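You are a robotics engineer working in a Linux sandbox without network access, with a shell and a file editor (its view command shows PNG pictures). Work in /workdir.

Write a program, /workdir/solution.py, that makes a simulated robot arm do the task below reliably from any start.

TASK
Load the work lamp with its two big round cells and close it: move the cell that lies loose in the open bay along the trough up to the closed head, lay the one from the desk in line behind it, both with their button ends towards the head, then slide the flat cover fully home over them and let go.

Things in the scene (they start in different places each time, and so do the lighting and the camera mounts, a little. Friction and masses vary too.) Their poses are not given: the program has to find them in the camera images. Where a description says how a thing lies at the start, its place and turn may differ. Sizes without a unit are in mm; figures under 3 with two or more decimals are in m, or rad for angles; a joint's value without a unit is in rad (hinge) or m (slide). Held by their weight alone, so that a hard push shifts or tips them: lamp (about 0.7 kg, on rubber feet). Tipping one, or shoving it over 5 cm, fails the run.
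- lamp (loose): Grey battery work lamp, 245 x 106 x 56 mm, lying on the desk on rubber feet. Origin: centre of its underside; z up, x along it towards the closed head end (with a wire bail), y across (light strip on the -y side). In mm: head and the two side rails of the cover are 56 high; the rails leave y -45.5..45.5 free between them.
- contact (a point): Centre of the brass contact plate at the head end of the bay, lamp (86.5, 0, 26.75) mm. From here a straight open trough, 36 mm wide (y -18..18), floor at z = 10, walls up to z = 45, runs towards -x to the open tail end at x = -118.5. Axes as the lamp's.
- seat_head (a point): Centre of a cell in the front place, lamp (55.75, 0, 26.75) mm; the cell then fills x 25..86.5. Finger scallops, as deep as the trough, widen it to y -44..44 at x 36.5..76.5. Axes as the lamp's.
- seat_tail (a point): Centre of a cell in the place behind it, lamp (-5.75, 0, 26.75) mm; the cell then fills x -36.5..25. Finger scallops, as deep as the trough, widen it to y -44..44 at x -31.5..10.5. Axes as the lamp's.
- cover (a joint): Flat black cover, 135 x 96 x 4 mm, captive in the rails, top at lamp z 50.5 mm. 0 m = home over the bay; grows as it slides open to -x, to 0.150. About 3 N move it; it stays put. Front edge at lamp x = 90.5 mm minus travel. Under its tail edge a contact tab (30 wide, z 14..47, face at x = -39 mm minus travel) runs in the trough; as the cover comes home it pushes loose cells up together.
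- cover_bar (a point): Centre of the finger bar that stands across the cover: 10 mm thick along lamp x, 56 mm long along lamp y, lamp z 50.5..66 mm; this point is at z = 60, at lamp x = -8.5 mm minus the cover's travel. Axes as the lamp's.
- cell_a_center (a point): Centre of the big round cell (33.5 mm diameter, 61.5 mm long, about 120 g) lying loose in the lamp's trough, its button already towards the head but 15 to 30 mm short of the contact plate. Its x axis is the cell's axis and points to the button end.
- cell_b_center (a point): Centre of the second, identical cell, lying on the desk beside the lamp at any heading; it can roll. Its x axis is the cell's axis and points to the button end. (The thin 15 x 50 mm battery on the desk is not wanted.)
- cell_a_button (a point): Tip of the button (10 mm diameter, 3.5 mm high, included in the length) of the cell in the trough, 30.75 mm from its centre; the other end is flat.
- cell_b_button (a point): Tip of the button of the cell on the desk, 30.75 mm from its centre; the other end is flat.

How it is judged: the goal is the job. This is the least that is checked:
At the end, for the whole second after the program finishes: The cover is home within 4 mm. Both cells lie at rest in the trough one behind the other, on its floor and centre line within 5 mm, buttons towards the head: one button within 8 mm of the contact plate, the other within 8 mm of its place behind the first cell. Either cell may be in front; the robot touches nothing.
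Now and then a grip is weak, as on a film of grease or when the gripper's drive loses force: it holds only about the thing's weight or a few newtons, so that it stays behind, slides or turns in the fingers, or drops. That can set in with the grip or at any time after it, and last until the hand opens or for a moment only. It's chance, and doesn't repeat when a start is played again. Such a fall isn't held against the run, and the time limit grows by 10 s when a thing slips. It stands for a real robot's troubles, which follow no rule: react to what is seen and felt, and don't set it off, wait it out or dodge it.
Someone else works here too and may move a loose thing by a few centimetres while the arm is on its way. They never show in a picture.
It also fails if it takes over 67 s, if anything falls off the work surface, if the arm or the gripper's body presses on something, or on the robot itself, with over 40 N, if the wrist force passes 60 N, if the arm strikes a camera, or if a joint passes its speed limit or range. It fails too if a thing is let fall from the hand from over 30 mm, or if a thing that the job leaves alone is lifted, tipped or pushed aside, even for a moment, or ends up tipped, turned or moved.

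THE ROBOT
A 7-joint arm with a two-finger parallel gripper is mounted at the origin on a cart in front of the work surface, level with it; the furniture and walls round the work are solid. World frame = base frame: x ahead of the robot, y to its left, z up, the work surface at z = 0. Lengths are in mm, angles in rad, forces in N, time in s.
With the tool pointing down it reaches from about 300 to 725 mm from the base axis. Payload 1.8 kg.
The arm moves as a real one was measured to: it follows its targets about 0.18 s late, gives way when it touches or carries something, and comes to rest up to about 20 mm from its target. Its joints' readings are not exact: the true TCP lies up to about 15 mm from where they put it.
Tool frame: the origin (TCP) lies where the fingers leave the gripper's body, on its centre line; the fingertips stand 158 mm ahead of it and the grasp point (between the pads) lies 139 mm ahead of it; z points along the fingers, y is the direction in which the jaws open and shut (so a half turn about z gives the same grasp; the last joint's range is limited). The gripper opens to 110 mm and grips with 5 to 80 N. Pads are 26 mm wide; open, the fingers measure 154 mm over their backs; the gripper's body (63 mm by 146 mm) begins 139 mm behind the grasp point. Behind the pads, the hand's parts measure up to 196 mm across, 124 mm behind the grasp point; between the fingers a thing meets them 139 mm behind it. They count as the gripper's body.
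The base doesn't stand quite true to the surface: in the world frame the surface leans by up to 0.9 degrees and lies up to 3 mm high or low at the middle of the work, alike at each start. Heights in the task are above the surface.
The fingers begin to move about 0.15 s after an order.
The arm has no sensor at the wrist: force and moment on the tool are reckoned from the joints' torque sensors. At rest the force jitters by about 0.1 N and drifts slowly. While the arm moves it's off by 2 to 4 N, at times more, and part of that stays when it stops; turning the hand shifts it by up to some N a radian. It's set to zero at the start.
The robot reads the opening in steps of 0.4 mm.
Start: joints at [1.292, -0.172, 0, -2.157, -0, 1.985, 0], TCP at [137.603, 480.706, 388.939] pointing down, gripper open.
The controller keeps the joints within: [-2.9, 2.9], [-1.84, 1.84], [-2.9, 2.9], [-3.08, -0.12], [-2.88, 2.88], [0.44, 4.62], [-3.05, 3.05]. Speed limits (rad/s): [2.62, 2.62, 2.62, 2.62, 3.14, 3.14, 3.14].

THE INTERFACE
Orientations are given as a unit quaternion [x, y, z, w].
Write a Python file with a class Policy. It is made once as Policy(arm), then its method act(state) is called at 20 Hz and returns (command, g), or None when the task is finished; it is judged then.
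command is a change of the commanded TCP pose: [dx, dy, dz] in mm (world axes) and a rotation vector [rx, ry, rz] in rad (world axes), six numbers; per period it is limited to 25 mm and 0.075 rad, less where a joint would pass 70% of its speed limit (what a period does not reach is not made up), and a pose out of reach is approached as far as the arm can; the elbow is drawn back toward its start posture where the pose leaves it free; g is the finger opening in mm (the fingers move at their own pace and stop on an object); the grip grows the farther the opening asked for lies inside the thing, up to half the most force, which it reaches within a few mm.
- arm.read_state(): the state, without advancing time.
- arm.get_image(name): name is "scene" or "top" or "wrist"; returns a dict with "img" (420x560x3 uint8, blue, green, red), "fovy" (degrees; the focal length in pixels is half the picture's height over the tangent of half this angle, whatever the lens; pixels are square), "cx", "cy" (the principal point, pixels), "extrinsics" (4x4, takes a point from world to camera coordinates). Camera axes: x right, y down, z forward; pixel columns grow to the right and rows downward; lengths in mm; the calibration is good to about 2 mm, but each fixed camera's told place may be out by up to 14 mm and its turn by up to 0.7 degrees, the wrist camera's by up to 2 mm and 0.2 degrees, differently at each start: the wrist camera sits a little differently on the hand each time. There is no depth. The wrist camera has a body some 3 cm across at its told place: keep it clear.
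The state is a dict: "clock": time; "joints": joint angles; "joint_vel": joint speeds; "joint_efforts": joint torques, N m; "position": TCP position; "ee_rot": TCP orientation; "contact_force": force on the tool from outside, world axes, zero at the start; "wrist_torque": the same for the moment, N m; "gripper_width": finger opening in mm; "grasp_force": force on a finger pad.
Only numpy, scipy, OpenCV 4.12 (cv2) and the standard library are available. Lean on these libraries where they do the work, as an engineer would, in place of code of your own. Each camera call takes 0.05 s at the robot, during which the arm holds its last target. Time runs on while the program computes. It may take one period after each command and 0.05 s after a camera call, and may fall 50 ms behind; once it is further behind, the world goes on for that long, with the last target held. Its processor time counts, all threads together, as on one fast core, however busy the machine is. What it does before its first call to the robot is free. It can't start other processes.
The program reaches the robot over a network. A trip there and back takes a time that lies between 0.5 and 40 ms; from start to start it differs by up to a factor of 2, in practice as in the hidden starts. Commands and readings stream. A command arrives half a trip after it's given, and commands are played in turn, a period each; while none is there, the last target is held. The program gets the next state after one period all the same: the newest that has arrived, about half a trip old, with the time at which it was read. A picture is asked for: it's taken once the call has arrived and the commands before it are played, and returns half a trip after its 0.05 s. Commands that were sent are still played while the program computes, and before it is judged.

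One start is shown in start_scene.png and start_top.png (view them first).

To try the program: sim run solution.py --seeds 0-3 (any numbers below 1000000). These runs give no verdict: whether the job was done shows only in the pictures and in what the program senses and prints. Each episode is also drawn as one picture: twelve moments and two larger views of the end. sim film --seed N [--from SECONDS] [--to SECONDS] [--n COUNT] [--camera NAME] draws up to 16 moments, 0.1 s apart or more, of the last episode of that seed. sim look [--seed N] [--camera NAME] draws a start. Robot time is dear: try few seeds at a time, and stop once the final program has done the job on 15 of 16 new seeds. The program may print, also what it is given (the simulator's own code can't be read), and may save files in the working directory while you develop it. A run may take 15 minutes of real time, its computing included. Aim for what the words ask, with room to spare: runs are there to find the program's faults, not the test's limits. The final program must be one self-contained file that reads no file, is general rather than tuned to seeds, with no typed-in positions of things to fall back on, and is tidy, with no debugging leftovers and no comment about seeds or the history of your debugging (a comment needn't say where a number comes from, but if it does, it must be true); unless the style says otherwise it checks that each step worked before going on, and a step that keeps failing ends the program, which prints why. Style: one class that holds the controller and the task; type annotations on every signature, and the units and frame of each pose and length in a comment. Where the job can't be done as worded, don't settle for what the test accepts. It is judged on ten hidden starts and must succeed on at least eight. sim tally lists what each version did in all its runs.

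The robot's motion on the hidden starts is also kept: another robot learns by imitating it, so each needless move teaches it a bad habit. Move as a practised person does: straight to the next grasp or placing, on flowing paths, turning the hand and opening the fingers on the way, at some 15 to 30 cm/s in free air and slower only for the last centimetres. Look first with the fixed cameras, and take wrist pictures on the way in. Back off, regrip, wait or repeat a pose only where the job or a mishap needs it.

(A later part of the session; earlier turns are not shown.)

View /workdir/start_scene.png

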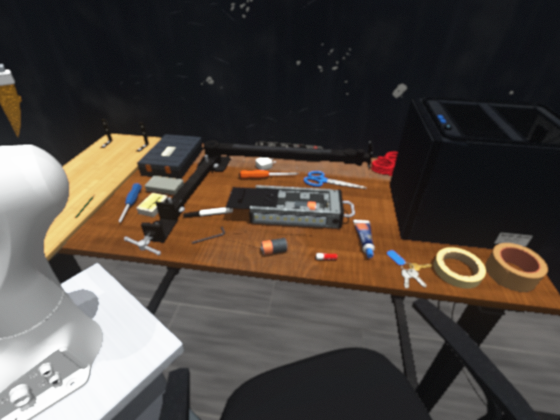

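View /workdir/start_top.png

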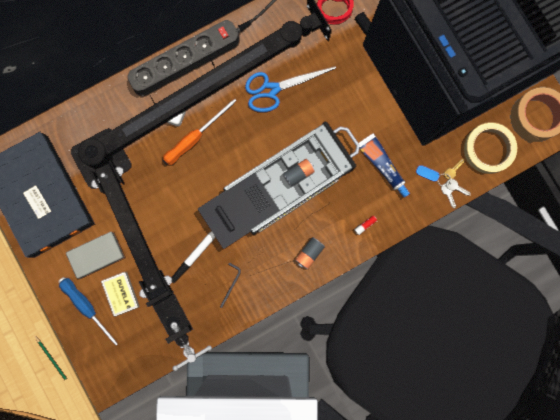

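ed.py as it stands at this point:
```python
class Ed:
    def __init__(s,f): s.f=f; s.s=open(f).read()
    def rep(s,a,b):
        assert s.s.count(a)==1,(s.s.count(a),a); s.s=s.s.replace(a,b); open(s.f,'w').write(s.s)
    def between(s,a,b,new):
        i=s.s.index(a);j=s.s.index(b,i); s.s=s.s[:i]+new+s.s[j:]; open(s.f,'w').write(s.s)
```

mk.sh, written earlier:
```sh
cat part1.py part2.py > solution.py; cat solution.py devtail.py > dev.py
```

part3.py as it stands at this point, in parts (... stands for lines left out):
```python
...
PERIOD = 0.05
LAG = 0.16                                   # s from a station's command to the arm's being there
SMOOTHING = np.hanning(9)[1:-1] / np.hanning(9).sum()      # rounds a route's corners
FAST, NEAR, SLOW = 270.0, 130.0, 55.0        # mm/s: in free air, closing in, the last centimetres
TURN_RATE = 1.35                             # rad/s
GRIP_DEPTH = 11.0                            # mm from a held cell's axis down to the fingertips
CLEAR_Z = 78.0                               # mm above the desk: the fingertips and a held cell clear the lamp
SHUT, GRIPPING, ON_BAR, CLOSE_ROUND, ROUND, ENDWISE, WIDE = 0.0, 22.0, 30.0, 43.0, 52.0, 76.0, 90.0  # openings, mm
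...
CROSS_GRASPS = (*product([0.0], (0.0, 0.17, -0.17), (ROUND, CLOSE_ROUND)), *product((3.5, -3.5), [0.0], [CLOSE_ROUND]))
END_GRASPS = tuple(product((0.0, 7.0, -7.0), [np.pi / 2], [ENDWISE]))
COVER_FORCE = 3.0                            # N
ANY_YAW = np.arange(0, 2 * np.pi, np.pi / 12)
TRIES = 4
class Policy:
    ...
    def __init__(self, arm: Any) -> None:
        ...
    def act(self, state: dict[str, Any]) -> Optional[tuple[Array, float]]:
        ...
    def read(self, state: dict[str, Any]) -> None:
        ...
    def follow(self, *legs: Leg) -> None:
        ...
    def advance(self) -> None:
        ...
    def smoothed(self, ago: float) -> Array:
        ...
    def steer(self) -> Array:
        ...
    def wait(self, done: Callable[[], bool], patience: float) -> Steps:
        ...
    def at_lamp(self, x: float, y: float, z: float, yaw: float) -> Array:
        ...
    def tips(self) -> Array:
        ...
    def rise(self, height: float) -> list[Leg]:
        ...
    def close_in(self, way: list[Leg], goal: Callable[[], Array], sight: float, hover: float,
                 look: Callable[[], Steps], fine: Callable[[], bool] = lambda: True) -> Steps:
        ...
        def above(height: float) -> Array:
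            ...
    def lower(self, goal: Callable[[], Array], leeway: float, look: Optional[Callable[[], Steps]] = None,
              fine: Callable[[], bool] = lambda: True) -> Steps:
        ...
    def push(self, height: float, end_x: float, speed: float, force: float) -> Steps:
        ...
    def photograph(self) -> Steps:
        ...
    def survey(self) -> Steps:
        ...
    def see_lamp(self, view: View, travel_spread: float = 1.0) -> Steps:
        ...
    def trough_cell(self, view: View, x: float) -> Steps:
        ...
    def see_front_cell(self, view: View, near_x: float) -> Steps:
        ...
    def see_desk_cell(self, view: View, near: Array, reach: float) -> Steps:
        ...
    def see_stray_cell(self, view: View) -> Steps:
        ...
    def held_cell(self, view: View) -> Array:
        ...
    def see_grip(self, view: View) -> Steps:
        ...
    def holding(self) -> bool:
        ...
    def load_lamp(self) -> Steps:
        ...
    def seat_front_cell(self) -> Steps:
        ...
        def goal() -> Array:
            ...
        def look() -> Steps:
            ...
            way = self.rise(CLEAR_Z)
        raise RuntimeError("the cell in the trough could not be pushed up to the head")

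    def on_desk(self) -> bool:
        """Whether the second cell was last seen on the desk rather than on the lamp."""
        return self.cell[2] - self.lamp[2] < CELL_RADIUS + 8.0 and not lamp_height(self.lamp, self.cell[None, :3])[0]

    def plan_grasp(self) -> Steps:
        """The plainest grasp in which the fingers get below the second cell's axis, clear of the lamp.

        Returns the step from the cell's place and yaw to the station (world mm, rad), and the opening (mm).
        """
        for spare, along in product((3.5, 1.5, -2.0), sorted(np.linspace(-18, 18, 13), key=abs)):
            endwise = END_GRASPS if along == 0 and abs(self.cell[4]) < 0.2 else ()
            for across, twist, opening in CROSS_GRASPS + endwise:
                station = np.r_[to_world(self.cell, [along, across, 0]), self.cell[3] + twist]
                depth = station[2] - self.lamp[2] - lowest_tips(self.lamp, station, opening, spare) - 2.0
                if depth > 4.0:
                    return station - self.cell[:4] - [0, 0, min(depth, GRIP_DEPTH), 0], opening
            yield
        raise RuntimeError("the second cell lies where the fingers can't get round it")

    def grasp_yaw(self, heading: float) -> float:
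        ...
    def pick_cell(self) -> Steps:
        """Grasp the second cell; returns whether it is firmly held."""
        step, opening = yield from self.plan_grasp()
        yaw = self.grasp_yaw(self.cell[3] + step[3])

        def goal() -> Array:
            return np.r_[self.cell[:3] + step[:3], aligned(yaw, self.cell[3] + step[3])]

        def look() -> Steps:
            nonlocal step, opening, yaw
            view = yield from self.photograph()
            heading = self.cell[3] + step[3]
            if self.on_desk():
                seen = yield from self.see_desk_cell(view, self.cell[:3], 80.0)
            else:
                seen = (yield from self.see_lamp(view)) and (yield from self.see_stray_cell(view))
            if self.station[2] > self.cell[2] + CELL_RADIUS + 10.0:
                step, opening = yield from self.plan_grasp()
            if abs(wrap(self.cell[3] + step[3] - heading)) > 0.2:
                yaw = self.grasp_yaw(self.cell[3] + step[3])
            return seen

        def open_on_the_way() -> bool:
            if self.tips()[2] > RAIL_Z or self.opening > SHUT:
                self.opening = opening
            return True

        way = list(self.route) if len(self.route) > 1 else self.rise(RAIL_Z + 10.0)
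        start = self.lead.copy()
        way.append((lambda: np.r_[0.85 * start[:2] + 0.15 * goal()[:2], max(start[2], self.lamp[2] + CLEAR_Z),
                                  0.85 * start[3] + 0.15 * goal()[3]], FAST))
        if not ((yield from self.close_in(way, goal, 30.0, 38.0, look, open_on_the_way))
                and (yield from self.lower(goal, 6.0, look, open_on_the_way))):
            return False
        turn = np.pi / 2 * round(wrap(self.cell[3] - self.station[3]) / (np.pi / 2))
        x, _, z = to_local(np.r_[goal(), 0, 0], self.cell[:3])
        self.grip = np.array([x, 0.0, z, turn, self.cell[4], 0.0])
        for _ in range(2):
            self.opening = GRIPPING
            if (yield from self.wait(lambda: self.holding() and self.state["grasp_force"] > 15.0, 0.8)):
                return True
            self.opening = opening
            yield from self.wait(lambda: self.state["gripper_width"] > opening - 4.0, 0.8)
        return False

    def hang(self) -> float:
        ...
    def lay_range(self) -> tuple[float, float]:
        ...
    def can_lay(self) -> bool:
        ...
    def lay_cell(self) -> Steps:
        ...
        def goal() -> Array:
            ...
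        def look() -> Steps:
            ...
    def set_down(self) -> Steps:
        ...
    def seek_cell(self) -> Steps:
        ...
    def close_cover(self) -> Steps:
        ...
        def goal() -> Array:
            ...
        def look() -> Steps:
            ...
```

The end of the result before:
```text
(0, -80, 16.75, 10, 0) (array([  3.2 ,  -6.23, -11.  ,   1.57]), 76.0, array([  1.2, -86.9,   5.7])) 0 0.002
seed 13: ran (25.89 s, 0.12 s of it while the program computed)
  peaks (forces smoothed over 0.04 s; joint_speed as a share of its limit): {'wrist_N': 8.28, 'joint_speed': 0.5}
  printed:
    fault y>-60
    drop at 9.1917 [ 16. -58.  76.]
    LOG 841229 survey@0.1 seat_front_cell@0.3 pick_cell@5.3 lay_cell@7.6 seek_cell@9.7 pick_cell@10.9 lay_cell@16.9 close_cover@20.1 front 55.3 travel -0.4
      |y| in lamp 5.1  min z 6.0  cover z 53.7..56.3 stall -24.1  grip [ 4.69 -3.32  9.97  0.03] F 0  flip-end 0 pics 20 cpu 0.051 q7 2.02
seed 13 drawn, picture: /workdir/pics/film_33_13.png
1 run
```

```bash
cd /workdir && python3 show.py 841229 tf 9 20.5 | cut -c1-260
```

View /workdir/pics/film_33_13.png

```text
 9.14 lay_cell/close_in          [ 18.4 -62.6  76.4]  126.6 e [ 1.2 -1.2  1.7] tr [-1.1 -0.3  3.5] F [0.8 1.5 0.2] w 30.6 40
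 9.29 lay_cell/close_in          [ 11.6 -49.5  76.6]  138.1 e [ 1.5 -1.   1.4] tr [-1.  -0.3  3.6] F [ 1.4  1.1 -0.6] w 30.6 40
 9.44 lay_cell/close_in          [  4.4 -36.   77.1]  149.6 e [ 2.2 -1.2  0.9] tr [-0.9 -0.4  3.6] F [-0.1  1.5  0.4] w 37.4 0
 9.67 lay_cell/close_in          [ -7.6 -17.8  78.7]  165.2 e [ 2.5 -1.4 -0.6] tr [-0.7 -0.5  3.6] F [0.8 2.3 2.3] w 29.1 0
 9.82 seek_cell/wait             [-12.1  -9.4  74.8]  173.9 e [1.4 1.5 0.4] tr [-0.5 -0.4  3.6] F [2.1 1.6 2. ] w 22.3 0
 9.97 seek_cell/wait             [-11.4  -7.2  68.3]  179.1 e [-1.   4.2 -3.6] tr [-0.3  0.2  3.4] F [ 3.4 -0.7  2.2] w 42.0 1
10.12 seek_cell/wait             [-9.4 -2.5 73.2]  179.8 e [-1.9  0.6 -4.9] tr [-0.5  0.5  2.8] F [2.1 0.9 0.1] w 86.2 0
10.27 seek_cell/wait             [-9.5 -0.3 84.3]  180.0 e [-1.4 -1.5  2. ] tr [-0.9  0.2  2.7] F [ 1.   1.8 -0.4] w 90.0 0
10.48 seek_cell/see_desk_cell    [-10.   -2.9  93.5]  180.0 e [-0.1  0.3  4.1] tr [-1.   0.1  3.8] F [1.7 0.8 0.3] w 90.0 0
10.71 seek_cell/photograph       [-9.8 -2.3 98.2]  179.9 e [-0.3 -0.4 -0.5] tr [-1.   0.2  4.1] F [2.4 1.7 0. ] w 90.0 0
10.86 seek_cell/see_desk_cell    [-9.6 -2.  98.6]  179.9 e [-0.4 -0.6 -1.2] tr [-1.1  0.   3.8] F [ 2.   2.2 -0.9] w 90.0 0
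11.01 pick_cell/plan_grasp       [-9.6 -2.5 98.3]  179.9 e [-0.5 -0.1 -0.8] tr [-1.2 -0.1  3.6] F [ 1.6  2.5 -0.5] w 90.0 0
11.16 pick_cell/plan_grasp       [-9.5 -2.9 98. ]  179.9 e [-0.5  0.2 -0.6] tr [-1.3 -0.   3.4] F [ 1.5  2.1 -0.6] w 90.0 0
11.31 pick_cell/plan_grasp       [-9.9 -2.7 98. ]  180.0 e [-0.2  0.1 -0.6] tr [-1.4  0.   3.3] F [ 0.9  2.3 -0.7] w 90.0 0
11.46 pick_cell/plan_grasp       [-10.2  -2.5  98. ]  180.0 e [ 0.1 -0.1 -0.6] tr [-1.4  0.   3.2] F [ 1.1  1.9 -0.5] w 90.0 0
11.61 pick_cell/plan_grasp       [-10.1  -2.6  98. ]  179.9 e [ 0.  -0.  -0.6] tr [-1.3 -0.   3. ] F [ 1.   1.8 -0.8] w 90.0 0
11.76 pick_cell/plan_grasp       [-9.7 -2.8 98. ]  179.9 e [-0.3  0.2 -0.6] tr [-1.4  0.   2.9] F [ 1.6  1.3 -0.8] w 90.0 0
11.91 pick_cell/plan_grasp       [-9.7 -2.8 98. ]  179.9 e [-0.4  0.2 -0.6] tr [-1.5  0.1  2.7] F [ 1.9  1.5 -0.6] w 90.0 0
12.06 pick_cell/plan_grasp       [-10.   -2.7  98. ]  180.0 e [-0.1  0.  -0.6] tr [-1.5  0.1  2.6] F [ 2.2  1.7 -1. ] w 90.0 0
12.21 pick_cell/plan_grasp       [-10.2  -2.6  98. ]  180.0 e [ 0.1 -0.  -0.5] tr [-1.5  0.1  2.5] F [ 2.   1.4 -1. ] w 90.0 0
12.36 pick_cell/close_in         [-10.1  -2.7  97.9]  179.9 e [ 0.   0.1 -0.5] tr [-1.5  0.1  2.4] F [ 1.7  1.5 -0.8] w 90.0 0
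12.51 pick_cell/close_in         [-10.   -2.8  97.9]  179.1 e [-0.   0.2 -0.4] tr [-1.5  0.1  2.3] F [ 1.4  2.  -0.4] w 69.9 0
12.66 pick_cell/close_in         [-10.3  -2.7  97.7]  171.5 e [ 0.4  0.5 -0.4] tr [-1.5  0.1  2.3] F [2.3 2.1 1. ] w 44.2 0
12.81 pick_cell/close_in         [-10.3  -2.4  95.8]  160.2 e [0.7 0.8 0.1] tr [-1.4  0.2  2.3] F [1.1 0.5 3.1] w 43.1 0
12.96 pick_cell/close_in         [-9.7 -1.  92.3]  148.6 e [ 0.2 -0.1  0.8] tr [-1.4  0.2  2.3] F [-0.4  2.   2.4] w 43.1 0
13.11 pick_cell/close_in         [-9.7  0.6 88.9]  137.0 e [ 0.5 -1.   1.2] tr [-1.4  0.1  2.4] F [0.3 1.2 0.9] w 43.1 0
13.32 pick_cell/close_in         [-8.4  1.5 85. ]  120.4 e [-0.5 -1.1  0.7] tr [-1.4  0.1  2.5] F [-0.5  2.4  0.9] w 43.1 0
13.47 pick_cell/close_in         [-8.3  3.4 82.7]  111.8 e [-0.7 -0.9  0.1] tr [-1.4 -0.   2.5] F [-2.5  2.4  1.6] w 43.1 0
13.62 pick_cell/close_in         [-8.   4.4 79.3]  101.3 e [-0.9 -1.3  0.2] tr [-1.5 -0.2  2.5] F [-1.4  3.7  2.7] w 43.1 0
13.78 pick_cell/close_in         [-8.6  5.6 68.2]   93.5 e [-0.3 -2.2  1.9] tr [-1.6 -0.5  2.7] F [-2.2  4.7  0.7] w 43.1 0
13.93 pick_cell/close_in         [-9.8  3.3 56. ]   92.5 e [0.6 0.2 1.2] tr [-1.5 -0.7  3.1] F [-2.3  2.9 -0.3] w 43.1 0
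14.07 pick_cell/close_in         [-10.    2.5  54.2]   92.4 e [0.8 1.  0.1] tr [-1.4 -0.5  3.2] F [-2.2  2.9  1.3] w 43.1 0
14.22 pick_cell/close_in         [-10.    2.5  54.2]   92.4 e [0.8 1.  0.1] tr [-1.2 -0.2  3.2] F [-1.9  2.9  0.9] w 43.1 0
14.38 pick_cell/close_in         [-9.9  2.7 54.4]   92.4 e [ 0.7  0.8 -0.1] tr [-1.  -0.   3.2] F [-2.1  3.4  0.5] w 43.1 0
14.53 pick_cell/close_in         [-9.8  3.  54.7]   92.4 e [ 0.5  0.4 -0.4] tr [-0.9  0.1  3.2] F [-2.5  4.  -0.4] w 43.1 0
14.68 pick_cell/close_in         [-9.7  3.3 54.8]   92.4 e [ 0.4  0.2 -0.5] tr [-0.8  0.2  3. ] F [-2.1  4.4 -1.1] w 43.1 0
14.90 pick_cell/lower            [-9.6  3.5 54.6]   92.4 e [ 0.3  0.  -0.3] tr [-0.7  0.2  2.9] F [-2.1  3.8 -0.8] w 43.1 0
15.05 pick_cell/lower            [-8.9  3.3 54.2]   92.0 e [ 0.3  0.1 -0.2] tr [-0.6  0.2  2.9] F [-2.7  3.8  0.5] w 43.1 0
15.20 pick_cell/lower            [-9.   3.  47.1]   92.0 e [ 0.1 -0.2  0.3] tr [-0.6  0.2  2.9] F [-3.2  5.1  0.4] w 43.1 0
15.35 pick_cell/lower            [-9.1  2.3 33.2]   91.9 e [-0.7 -1.1  0.8] tr [-0.7  0.   3. ] F [-2.   3.6  0.8] w 43.1 0
15.50 pick_cell/lower            [-10.8   0.6  22.3]   91.9 e [ 0.3 -0.2  1. ] tr [-0.8 -0.1  3.3] F [-5.9  3.9  4.3] w 43.1 3
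15.65 pick_cell/lower            [-11.9   1.2  20.5]   92.0 e [ 1.2 -0.8 -3.1] tr [-0.4 -0.2  2.9] F [-2.9  2.   3.3] w 43.1 3
15.80 pick_cell/lower            [-11.9   1.2  20.5]   92.0 e [ 1.2 -0.8 -4.1] tr [-0.1 -0.4  2. ] F [-2.9  2.8  3.4] w 43.1 3
15.95 pick_cell/lower            [-11.9   1.2  20.5]   91.9 e [ 1.2 -0.8 -4.1] tr [ 0.1 -0.6  1. ] F [-3.4  2.7  4. ] w 43.1 3
16.10 pick_cell/lower            [-11.9   1.3  20.4]   91.9 e [ 1.2 -0.8 -4. ] tr [ 0.4 -0.8 -0. ] F [-3.3  2.6  4.3] w 43.1 3
16.25 pick_cell/lower            [-11.9   1.3  20.3]   91.9 e [ 1.2 -0.8 -4. ] tr [ 0.7 -1.  -1. ] F [-3.4  2.3  4.9] w 43.1 3
16.40 pick_cell/lower            [-11.9   1.4  20.2]   91.9 e [ 1.2 -0.9 -3.9] tr [ 1.  -1.2 -1.9] F [-3.4  2.4  5.6] w 43.1 3
16.55 pick_cell/lower            [-11.9   1.4  20.2]   91.9 e [ 1.2 -1.  -3.8] tr [ 1.3 -1.4 -2.8] F [-3.6  2.3  6.1] w 43.1 4
16.70 pick_cell/wait             [-11.9   1.5  20.1]   91.9 e [ 1.2 -1.  -3.7] tr [ 1.6 -1.7 -3.7] F [-3.6  3.   6.5] w 43.1 4
16.92 lay_cell/photograph        [-9.9  2.4 19.3]   91.8 e [-0.8 -2.  -2.9] tr [ 1.7 -2.  -4.5] F [-3.6  4.2  7.3] w 31.4 38
17.07 lay_cell/close_in          [-9.9  2.6 19.4]   91.8 e [-0.8 -2.1 -2.7] tr [ 1.5 -2.3 -5. ] F [-2.4  4.2  3.8] w 31.4 38
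17.22 lay_cell/close_in          [-9.9  1.6 21.1]   91.9 e [-0.5 -1.2  3.8] tr [ 1.5 -2.5 -4.9] F [-2.4  4.3 -1.8] w 31.4 38
17.37 lay_cell/close_in          [-9.7 -0.9 34.6]   91.9 e [-0.1  1.1 10.7] tr [ 1.5 -2.5 -4. ] F [-3.8  2.9 -0.9] w 31.4 38
17.52 lay_cell/close_in          [-8.5  0.5 56.7]   89.3 e [-0.8 -0.5 10.3] tr [ 1.4 -2.4 -3.1] F [-0.5  4.2  1.2] w 31.4 38
17.67 lay_cell/close_in          [-7.9  1.7 68.6]   80.4 e [-1.7 -1.5  6.5] tr [ 1.3 -2.5 -2.6] F [-3.   3.6  0.1] w 31.4 38
17.82 lay_cell/close_in          [-8.4  1.  71.9]   69.2 e [-1.7 -0.4  3.9] tr [ 1.2 -2.6 -2.3] F [-2.4  3.1 -0.1] w 31.4 38
17.97 lay_cell/close_in          [-9.2  0.9 72. ]   57.8 e [-1.6  0.1  4.1] tr [ 1.1 -2.6 -2.1] F [-1.7  5.   0.5] w 31.4 38
18.12 lay_cell/close_in          [-9.9  1.2 72.1]   46.2 e [-1.4  0.2  4.4] tr [ 1.  -2.6 -1.8] F [-0.4  7.4  0.6] w 31.4 38
18.27 lay_cell/close_in          [-10.1   1.2  72.1]   34.7 e [-1.8  0.5  4.7] tr [ 0.9 -2.5 -1.5] F [-0.6  7.8 -1.6] w 31.4 38
18.49 lay_cell/close_in          [-10.6   1.3  71.7]   19.5 e [-2.2  1.4  5.3] tr [ 0.8 -2.4 -1.2] F [ 1.3  7.6 -0.7] w 31.4 38
18.64 lay_cell/close_in          [-10.7   1.1  71.6]   10.5 e [-2.7  1.9  4.9] tr [ 0.5 -2.2 -0.5] F [0.2 9.4 0.1] w 31.4 38
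18.86 lay_cell/lower             [-12.3  -0.1  60.5]    0.4 e [-1.7  3.3  2.2] tr [ 0.1 -1.8  0. ] F [-0.3  8.4  1. ] w 31.4 38
19.01 lay_cell/lower             [-12.4   0.2  49.6]   -0.1 e [-1.4  2.8  2.5] tr [-0.2 -1.3  0.4] F [ 2.1  8.  -0.2] w 31.4 38
19.16 lay_cell/lower             [-11.6   1.2  36.4]   -0.1 e [-2.4  1.9  3.2] tr [-0.5 -1.   0.9] F [1.1 7.3 2.1] w 31.0 39
19.31 lay_cell/lower             [-11.9   1.2  26.5]    0.3 e [-2.5  2.   0.9] tr [-1.  -0.5  1.3] F [1.  8.5 2.3] w 31.0 39
19.46 lay_cell/wait              [-12.8   1.3  19.6]    0.3 e [-2.   2.1  0. ] tr [-1.6 -0.   1.3] F [0.2 6.2 7. ] w 31.0 39
19.61 lay_cell/wait              [-12.7   1.3  19.6]    0.2 e [-2.   2.  -2.6] tr [-2.   0.4  0.8] F [-0.8  5.3  7. ] w 31.0 39
19.76 lay_cell/wait              [-13.2   2.7  18.2]   -0.1 e [-1.6  0.7 -1.3] tr [-2.5  0.8  0.3] F [0.4 8.6 1.4] w 42.0 0
19.91 lay_cell/wait              [-14.4   3.4  16.8]   -0.1 e [-0.4 -0.1  1.2] tr [-2.6  0.8  0.4] F [1.  7.  1.6] w 43.1 0
20.13 close_cover/close_in       [-13.7   4.6  34.8]   -0.1 e [ 0.3 -1.8  3.5] tr [-2.6  0.6  0.7] F [2.  7.2 0.3] w 43.1 0
20.28 close_cover/close_in       [-14.    4.6  53.8]   -0.0 e [ 0.6 -1.9  3.9] tr [-2.6  0.4  1.1] F [ 1.4  9.7 -0.7] w 43.1 0
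20.43 close_cover/close_in       [-23.    4.4  74.9]   -0.2 e [ 3.2 -2.   0.7] tr [-2.5  0.3  1.2] F [3.4 7.7 1.1] w 43.1 0
 9.49  c0.00 c0.00 c0.00 c0.00 c0.00 L[562.4 -79.5   2.  137.5][-70.8  -0.9  -0.3] 0.96
10.37  L[563.1 -79.3   2.3 137.1][-70.8  -1.4  -0.3] 0.98 C[55.1  0.4 28.3][-1. -1.] 0.90 c0.31 c0.00 c0.00 c0.09 c0.23 c0.00 c0.04 c0.29 c0.08 c0.29 c0.20 c0.16 C[-9.4  5.3 25. ][82.  1.] 1.00
10.63  L[563.2 -79.3   2.6 136.9][-70.8  -1.4  -0.2] 0.98 C[55.3  0.4 28.1][-1. -1.] 0.84 c0.31 c0.00 c0.00 c0.00 c0.00 c0.27 c0.19 c0.17 c0.07 C[-9.3  5.2 25. ][82.  1.] 1.00
13.26  L[561.3 -80.6   2.7 137.1][-71.   -1.6  -0.7] 0.81 C[-9.6  6.8 27.3][83. -1.] 0.93
14.82  L[561.3 -79.8   2.6 137.6][-70.6  -1.6  -0.5] 0.73 C[-9.6  6.3 27.5][82. -1.] 0.90
16.85  C[-7.1  8.2 29.5][92. -2.] 0.68 c0.44 c0.28 c0.33 c0.00
18.32  C[-3.9  0.9 82.1][29.  1.] 0.70 c0.42 c0.21 c0.20 c0.00 L[560.4 -79.5   2.9 137.6][-70.9  -1.2  -0.7] 0.96
18.79  C[-6.9 -3.4 75. ][0. 1.] 0.63 c0.38 c0.25 c0.28 c0.00 L[560.5 -78.4   2.3 137.6][-70.9  -0.6  -0.4] 0.98
20.01  L[560.6 -77.    2.2 139.1][-70.7  -0.2  -0.3] 0.87 C[-8.6 -0.6 26. ][-3. -0.] 0.97
cpu [0.028, 0.029, 0.032, 0.039, 0.039, 0.044, 0.051, 0.152]
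```

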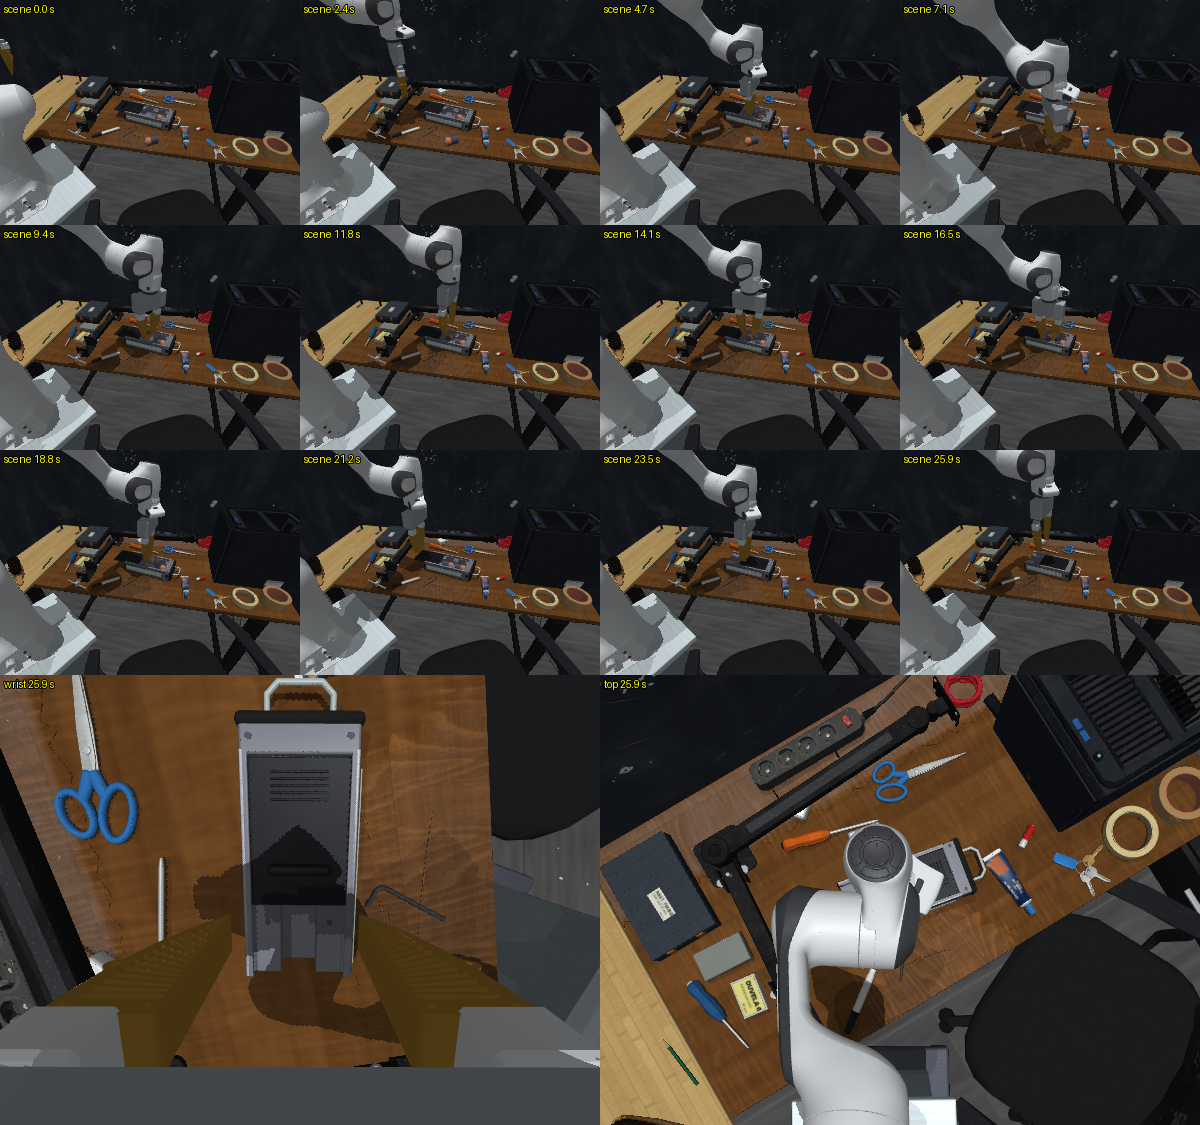

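```bash
cd /workdir && python3 - <<'EOF'
from ed import Ed
e=Ed('part3.py')
e.rep('''opening
            yield
        raise RuntimeError("the second cell lies''','''opening
        raise RuntimeError("the second cell lies''')
e.rep("def plan_grasp(self) -> Steps:","def plan_grasp(self) -> tuple[Array, float]:")
e.rep("        step, opening = yield from self.plan_grasp()\n        yaw","        step, opening = self.plan_grasp()\n        yaw")
e.rep("step, opening = yield from self.plan_grasp()","step, opening = self.plan_grasp()")
EOF
sh mk.sh; python3 show.py 841229 f 14 19 >/dev/null
```

View /workdir/m.png

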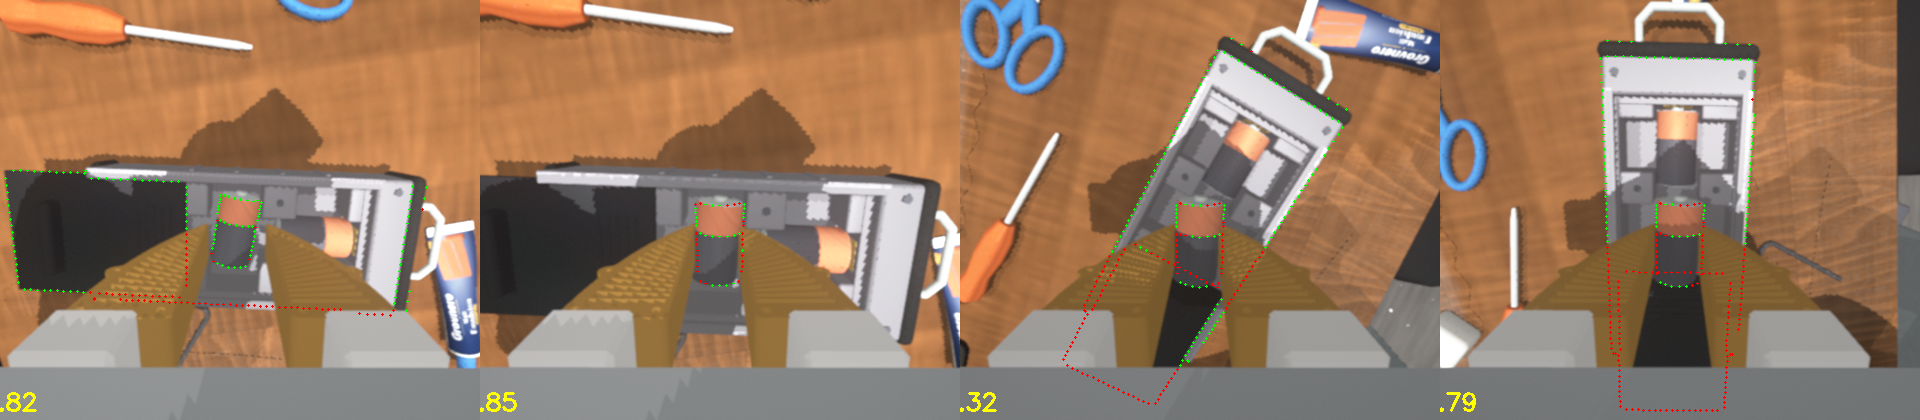

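```bash
cd /workdir && (cat dev.py faulttail.py; echo "FAULTS=['y>-118 and z>30']") > fault.py; sim run fault.py --seeds 10;  (cat dev.py faulttail.py; echo "FAULTS=['z>12']") > fault.py; sim run fault.py --seeds 14; (cat dev.py faulttail.py; echo "FAULTS=['z>0']") > fault.py; sim run fault.py --seeds 15
```

```text
seed 10: ran (26.47 s, 0.11 s of it while the program computed)
  peaks (forces smoothed over 0.04 s; joint_speed as a share of its limit): {'wrist_N': 4.42, 'joint_speed': 0.47}
  printed:
    fault y>-118 and z>30
    drop at 8.6917 [  49. -115.   72.]
    LOG 913810 survey@0.1 seat_front_cell@0.4 pick_cell@5.7 lay_cell@8.0 seek_cell@9.3 pick_cell@10.5 set_down@11.7 seek_cell@14.6 pick_cell@16.1 lay_cell@17.7 close_cover@20.5 front 55.8 travel -0.4
      |y| in lamp 4.3  min z 5.0  cover z 54.0..55.3 stall -22.7  grip [-1.460e+00  1.340e+00  1.074e+01  1.000e-02] F 0  flip-end 0 pics 24 cpu 0.049 q7 1.38
seed 10 drawn, picture: /workdir/pics/film_34_10.png
1 run
seed 14: ran (20.55 s, 0.13 s of it while the program computed)
  peaks (forces smoothed over 0.04 s; joint_speed as a share of its limit): {'wrist_N': 5.15, 'joint_speed': 0.56}
  printed:
    fault z>12
    drop at 8.4583 [  14. -138.   14.]
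    LOG 947510 survey@0.1 seat_front_cell@0.4 pick_cell@5.8 lay_cell@8.2 seek_cell@9.0 pick_cell@9.8 lay_cell@11.8 close_cover@14.7 front 55.6 travel -0.3
      |y| in lamp 3.2  min z 5.5  cover z 53.9..55.9 stall -24.3  grip [-0.87 -0.2   9.94  0.02] F 0  flip-end 0 pics 19 cpu 0.033 q7 1.06
seed 14 drawn, picture: /workdir/pics/film_35_14.png
1 run
seed 15: ran (29.76 s, 0.12 s of it while the program computed)
  peaks (forces smoothed over 0.04 s; joint_speed as a share of its limit): {'wrist_N': 4.7, 'joint_speed': 0.45}
  printed:
    fault z>0
    drop at 8.2083 [ -33. -160.    5.]
    LOG 011669 survey@0.1 seat_front_cell@0.4 pick_cell@5.9 lay_cell@8.3 seek_cell@8.7 pick_cell@10.2 set_down@13.1 seek_cell@15.8 pick_cell@17.1 lay_cell@19.8 close_cover@23.0 front 55.6 travel -0.6
      |y| in lamp 2.5  min z 3.5  cover z 54.9..56.7 stall -21.9  grip [-2.28  1.63 11.19  0.04] F 0  flip-end 1 pics 30 cpu 0.053 q7 1.14
seed 15 drawn, picture: /workdir/pics/film_36_15.png
1 run
```

```bash
cd /workdir && python3 show.py 011669 tf 7.5 18 | cut -c1-220
```

View /workdir/m.png

```text
 7.56 pick_cell/lower            [ -31.4 -162.1   29.6]  -10.3 e [-0.3 -0.1  0.3] tr [-0.6  1.3  2.7] F [ 1.3 -2.9  2.9] w 52.2 0
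 7.71 pick_cell/lower            [ -31.1 -164.    16.5]   -9.9 e [-1.2  0.7  0.8] tr [-0.8  1.4  2.8] F [ 3.  -4.4  1.6] w 52.2 0
 7.86 pick_cell/lower            [ -31.  -162.8    8.2]   -9.9 e [-1.4  0.4  0.9] tr [-1.1  1.5  3. ] F [ 4.4 -3.6  1.8] w 52.2 0
 8.01 pick_cell/wait             [ -32.4 -160.6    5.1]   -9.9 e [0.1 0.7 0.8] tr [-1.2  1.6  3.3] F [ 2.6 -3.9  0.6] w 52.2 0
 8.16 pick_cell/wait             [ -32.8 -160.     5.1]  -10.0 e [0.5 0.7 0.5] tr [-1.1  1.8  3.4] F [ 3.  -4.1  1.5] w 35.2 0
 8.39 lay_cell/close_in          [ -32.8 -160.     5. ]  -10.2 e [0.6 0.7 0.7] tr [-1.   2.   3.5] F [ 3.1 -3.9  2.7] w 30.6 40
 8.54 lay_cell/close_in          [ -31.9 -158.4    9.7]  -10.2 e [-0.3 -0.9  1.5] tr [-1.   1.9  3.6] F [ 2.9 -4.   0.6] w 37.0 0
 8.69 lay_cell/close_in          [ -31.3 -153.1   28.2]   -9.4 e [-0.4 -3.3  0.3] tr [-1.   1.7  3.7] F [ 1.9 -5.5  0.6] w 35.9 0
 8.84 seek_cell/wait             [ -29.1 -141.2   52. ]   -5.7 e [-0.9 -4.5 -2.3] tr [-1.1  1.4  3.6] F [ 2.6 -4.1  1.4] w 22.7 0
 8.99 seek_cell/wait             [ -26.6 -129.3   74. ]   -1.8 e [-1.4 -3.3 -3.4] tr [-1.2  0.9  3.2] F [ 3.8 -2.7  2.9] w 21.9 0
 9.14 seek_cell/wait             [ -25.1 -125.1   91.1]   -0.4 e [-1.9 -1.  -1.9] tr [-1.6  0.6  2.6] F [ 4.1 -3.   1.7] w 21.9 0
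 9.29 seek_cell/wait             [ -25.6 -124.7   97.1]   -0.2 e [-1.2 -1.   0.5] tr [-2.   0.4  2.6] F [ 4.  -3.2  2.1] w 57.5 0
 9.53 seek_cell/photograph       [ -27.9 -124.2   96.8]    0.0 e [ 1.1 -1.5  1.2] tr [-1.9  0.1  2.8] F [ 3.5 -3.2  1.8] w 89.6 0
 9.76 seek_cell/photograph       [ -27.2 -124.4   95.1]   -0.3 e [ 0.1 -0.3  1.2] tr [-1.8 -0.1  3.1] F [ 2.9 -4.2  1.1] w 90.0 0
10.14 seek_cell/photograph       [ -27.3 -124.3   94.6]   -0.3 e [ 0.2 -0.4  1.2] tr [-1.8 -0.1  3.4] F [ 1.5 -3.8  2.3] w 90.0 0
10.29 pick_cell/close_in         [ -27.8 -123.9   94.9]   -0.2 e [ 0.7 -0.8  1.2] tr [-1.7 -0.3  3.6] F [ 1.5 -3.1  2.3] w 90.0 0
10.52 pick_cell/close_in         [ -25.6 -118.7   91.8]   -3.5 e [ 0.5  0.4 -0.2] tr [-1.7 -0.3  3.7] F [ 2.6 -5.9  2.4] w 50.3 0
10.67 pick_cell/close_in         [ -20.5 -106.7   78.1]   -8.5 e [-0.   2.5 -3.3] tr [-1.6 -0.   3.4] F [ 4.2 -2.5  2.2] w 43.5 0
10.82 pick_cell/close_in         [ -18.1 -101.4   59.7]   -9.3 e [-1.4  0.6 -2.6] tr [-1.7  0.1  3.1] F [ 1.5 -4.5  0.7] w 60.1 0
10.97 pick_cell/close_in         [ -19.4 -100.2   48.5]   -2.5 e [-0.   0.   0.8] tr [-1.8  0.1  3.1] F [ 2.1 -4.4  1.8] w 75.2 0
11.12 pick_cell/close_in         [-19.5 -99.5  45.8]    8.7 e [0.4 0.4 2.3] tr [-1.7  0.1  3.2] F [ 5.2 -3.5  3. ] w 76.0 1
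11.27 pick_cell/close_in         [ -18.3 -100.2   45.9]   20.5 e [-0.6  2.2  1.4] tr [-1.8  0.2  3.3] F [ 3.8 -4.1  2.2] w 76.0 0
11.42 pick_cell/close_in         [-18.9 -99.1  46.1]   32.1 e [0.3 2.1 0.3] tr [-1.8  0.3  3.4] F [ 3.8 -1.2  0.1] w 76.0 0
11.57 pick_cell/close_in         [-19.7 -96.6  46.7]   43.7 e [ 1.3  0.7 -1.1] tr [-1.7  0.4  3.3] F [ 2.  -1.6  2.2] w 76.0 0
11.79 pick_cell/close_in         [-18.8 -94.9  45.2]   59.6 e [ 0.8  0.7 -0.9] tr [-1.6  0.5  3.2] F [ 3.  -0.4  0.6] w 76.0 0
11.94 pick_cell/close_in         [-18.4 -93.9  43.6]   68.3 e [ 0.6  0.7 -0.1] tr [-1.6  0.6  3.2] F [ 2.5 -1.6  1.3] w 76.0 0
12.18 pick_cell/lower            [-19.6 -92.7  43. ]   80.0 e [ 0.1 -0.2  0. ] tr [-1.4  0.6  3.2] F [ 2.9 -1.9  2.6] w 76.0 0
12.32 pick_cell/lower            [-20.  -92.4  42.6]   80.7 e [ 0.3 -0.6 -1.4] tr [-1.4  0.5  3.1] F [ 2.3 -1.4  4.3] w 76.0 0
12.47 pick_cell/lower            [-19.8 -92.   33.2]   80.5 e [ 0.1 -1.1 -2.3] tr [-1.4  0.4  2.7] F [2.3 0.2 3. ] w 76.0 0
12.62 pick_cell/lower            [-21.2 -93.1  18.1]   79.5 e [ 1.3 -0.6 -0.3] tr [-1.2  0.2  2.5] F [ 2.4 -1.   2.1] w 76.0 0
12.78 pick_cell/lower            [-21.9 -93.6   7.2]   79.1 e [ 1.9 -0.4  1.6] tr [-0.8  0.1  2.8] F [2.2 0.6 0.4] w 76.0 0
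12.93 pick_cell/wait             [-22.1 -93.7   3.5]   79.0 e [ 2.1 -0.4  1.6] tr [-0.3 -0.   3.2] F [ 2.1 -0.2  1. ] w 76.0 0
13.07 set_down/wait              [-21.7 -93.5   3.7]   79.0 e [ 1.7 -0.5  1.1] tr [ 0.1 -0.1  3.5] F [ 0.8 -0.4  0.1] w 59.0 23
13.22 set_down/wait              [-21.5 -93.6   3.8]   79.0 e [ 1.5 -0.4  1. ] tr [ 0.5 -0.2  3.7] F [2.8 0.2 0.9] w 58.6 40
13.38 set_down/wait              [-20.7 -93.    6.9]   78.9 e [ 0.7 -1.1  1.2] tr [ 0.6 -0.3  3.8] F [ 2.2 -1.  -2.3] w 58.6 40
13.53 set_down/wait              [-20.5 -93.   21.3]   79.0 e [ 0.5 -1.1  1.8] tr [ 0.7 -0.5  4. ] F [ 0.1  0.6 -0.8] w 58.6 40
13.68 set_down/wait              [-19.7 -92.6  41.6]   79.0 e [-0.3 -1.6  0.9] tr [ 0.7 -0.6  4.2] F [ 1.2 -2.2 -1.4] w 58.6 40
13.82 set_down/wait              [-19.3 -92.7  62.3]   79.0 e [-0.6 -1.7 -0.3] tr [ 0.6 -0.8  4.2] F [ 3.3  0.4 -0.4] w 58.6 40
13.97 set_down/wait              [ -20.  -100.5   78.9]   78.6 e [-0.9  0.1 -0.4] tr [ 0.6 -0.8  4.2] F [1.4 1.4 0.2] w 58.6 40
14.12 set_down/wait              [ -24.2 -130.7   84.3]   78.5 e [-1.8  1.1 -1. ] tr [ 0.4 -0.8  4.1] F [ 1.2 -0.2 -0.5] w 58.6 40
14.28 set_down/lower             [ -30.8 -158.    82.8]   78.5 e [0.1 2.1 0.2] tr [ 0.3 -0.3  4. ] F [ 2.  -3.4  0.6] w 58.6 40
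14.43 set_down/lower             [ -32.1 -162.2   81.1]   78.7 e [0.8 2.3 1.7] tr [0.4 0.1 4.2] F [1.8 0.6 0.1] w 58.6 40
14.57 set_down/lower             [ -31.8 -161.1   76.2]   78.8 e [0.5 1.3 1.4] tr [0.5 0.4 4.5] F [1.1 0.5 1.5] w 58.6 40
14.72 set_down/lower             [ -31.7 -160.1   63.8]   79.0 e [0.3 0.3 0.6] tr [0.5 0.5 4.6] F [ 1.9 -1.4  0.5] w 58.6 40
14.88 set_down/lower             [ -31.5 -160.1   48.7]   79.0 e [0.1 0.4 1.1] tr [0.6 0.5 4.7] F [ 2.5 -1.8  0.5] w 58.6 40
15.03 set_down/lower             [ -31.5 -160.2   33.3]   78.9 e [0.  0.6 1.8] tr [0.6 0.6 5. ] F [ 1.4 -1.   1.2] w 58.6 40
15.18 set_down/lower             [ -31.8 -160.1   19.5]   78.8 e [0.3 0.6 1.7] tr [0.6 0.7 5.3] F [ 1.1 -1.  -0.4] w 58.6 40
15.32 set_down/lower             [ -31.8 -160.1   10. ]   78.7 e [0.3 0.7 0.9] tr [0.7 0.9 5.6] F [ 1.  -0.7 -0.7] w 58.6 40
15.47 set_down/wait              [ -31.5 -160.     5.7]   78.8 e [-0.   0.6 -0.1] tr [0.7 1.  5.6] F [2.  0.4 1.1] w 58.6 40
15.62 set_down/wait              [ -31.4 -159.8    5.3]   78.8 e [-0.1  0.4 -0.4] tr [0.7 1.1 5.5] F [ 2.1 -0.2  1. ] w 58.6 40
15.78 seek_cell/wait             [ -31.4 -159.5    5.4]   78.9 e [-0.1  0.1 -0.5] tr [0.7 1.2 5.4] F [ 2.1 -0.2  1.9] w 69.6 0
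15.93 seek_cell/wait             [ -31.4 -159.3    5.4]   78.9 e [-0.1 -0.1 -0.5] tr [0.6 1.2 5.3] F [ 2.  -0.2  1.8] w 70.7 0
16.07 seek_cell/wait             [ -29.8 -157.9    9.4]   78.9 e [-1.7 -1.5 -1.3] tr [0.5 1.1 5.2] F [1.6 0.1 0.5] w 70.7 0
16.23 seek_cell/wait             [ -30.2 -157.8   25. ]   78.9 e [-1.3 -1.7 -1.8] tr [0.3 0.9 5. ] F [1.5 0.6 0.1] w 70.7 0
16.38 seek_cell/wait             [ -30.4 -157.5   45.6]   78.9 e [-1.1 -2.2 -3. ] tr [0.2 0.7 4.7] F [-0.2 -0.5  0.3] w 70.7 0
16.52 seek_cell/wait             [ -30.3 -157.2   65.9]   78.9 e [-1.1 -2.6 -3.8] tr [0.1 0.4 4.3] F [ 2.1 -1.6  1.1] w 70.7 0
16.68 seek_cell/wait             [ -30.4 -157.6   84.5]   78.9 e [-0.9 -2.3 -3. ] tr [-0.1 -0.   3.7] F [ 2.2 -0.4  2.8] w 70.7 0
16.82 seek_cell/wait             [ -30.5 -158.    96.2]   78.8 e [-0.9 -2.  -0.9] tr [-0.3 -0.5  3.3] F [ 1.9 -0.2  2.8] w 83.9 0
17.14 pick_cell/close_in         [ -30.4 -155.9  100.6]   79.2 e [ 0.5 -1.1  0.4] tr [-0.2 -0.8  3.4] F [ 2.9 -0.2  1.3] w 90.0 0
17.29 pick_cell/close_in         [ -30.5 -155.9  100.6]   79.2 e [ 0.5 -1.1  0.4] tr [-0.1 -1.1  3.5] F [ 3.  -0.   0.9] w 90.0 0
17.44 pick_cell/close_in         [ -30.1 -156.3  100.6]   76.5 e [ 0.2 -0.7  0.4] tr [-0.1 -1.1  3.5] F [ 2.4 -1.5  1.2] w 59.3 0
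17.59 pick_cell/close_in         [ -29.6 -156.9  100.6]   67.3 e [-0.4 -0.3  0. ] tr [-0.1 -1.2  3.5] F [ 1.4 -1.1  1.2] w 52.2 0
17.74 pick_cell/close_in         [ -29.5 -157.8   99.6]   55.7 e [-0.5  0.4 -1.3] tr [-0.1 -1.2  3.5] F [ 3.5 -0.2  1.3] w 52.2 0
17.89 pick_cell/close_in         [ -29.2 -158.    96.3]   44.1 e [-0.8  0.3 -1.4] tr [-0.2 -1.1  3.4] F [ 2.7 -0.6  2.5] w 52.2 0
 8.21  C[ -33.8 -157.9   15.9][-10.   1.] 0.92
 9.44  L[ 577.4 -106.2    2.4  138.2][-60.1  -0.1  -0.3] 0.80 C[55.5 -0.8 27.2][ 1. -0.] 0.69 c0.00 C[55.6 -0.7 27.1][ 1. -0.] 0.69 c0.00 c0.29 C[ -22.4 -115.3   16.4][-11.   0.] 1.00
 9.68  L[ 577.3 -106.5    2.5  138. ][-60.2  -0.1  -0.4] 0.80 C[55.6 -0.8 27.3][ 1. -0.] 0.65 c0.00 C[55.6 -0.7 27.2][ 1. -0.] 0.65 c0.00 C[ -20.8 -107.1   16. ][-11.   0.] 0.96
 9.81  L[ 577.3 -106.4    2.5  138.1][-60.1  -0.1  -0.4] 0.78 C[55.7 -0.8 27.1][ 1. -0.] 0.73 c0.00 C[55.8 -0.7 27. ][ 1. -0.] 0.73 c0.00 C[ -19.9 -103.    16.1][-11.   0.] 0.96
 9.94  L[ 577.2 -106.3    2.6  138.1][-60.1  -0.1  -0.4] 0.81 C[55.5 -0.9 27.3][ 1. -0.] 0.67 c0.00 C[55.6 -0.7 27.1][ 1. -0.] 0.63 c0.00 C[ -19.4 -100.    16.2][-11.   0.] 0.90
10.07  L[ 577.3 -106.2    2.5  137.9][-60.1  -0.1  -0.3] 0.80 C[55.6 -0.8 27.2][ 1. -0.] 0.67 c0.00 C[55.6 -0.7 27.1][ 1. -0.] 0.67 c0.00 C[-19.  -97.2  16.2][-11.   0.] 1.00
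10.44  C[-17.7 -92.3  15.8][-11.   0.] 0.93
11.62  C[-19.7 -92.9  16. ][-10.   0.] 1.00
12.09  C[-20.  -94.1  15.8][-11.   0.] 1.00
16.88  L[ 574.5 -107.9   -0.1  139.5][-60.3  -0.6  -0.4] 0.89 C[54.1 -0.1 28.5][ 1. -0.] 0.56 c0.00 C[54.2 -0.1 28.5][ 1. -1.] 0.56 c0.00 C[ -31.1 -158.3   18. ][-11.   0.] 0.98
17.01  L[ 574.6 -108.1   -0.4  139.7][-60.4  -0.6  -0.4] 0.89 C[54.2  0.1 28.3][ 1. -0.] 0.55 c0.00 C[54.3  0.1 28.3][ 0. -1.] 0.55 c0.00 C[ -31.  -158.3   17.8][-11.   0.] 0.98
cpu [0.038, 0.041, 0.043, 0.044, 0.045, 0.045, 0.053, 0.154]
```

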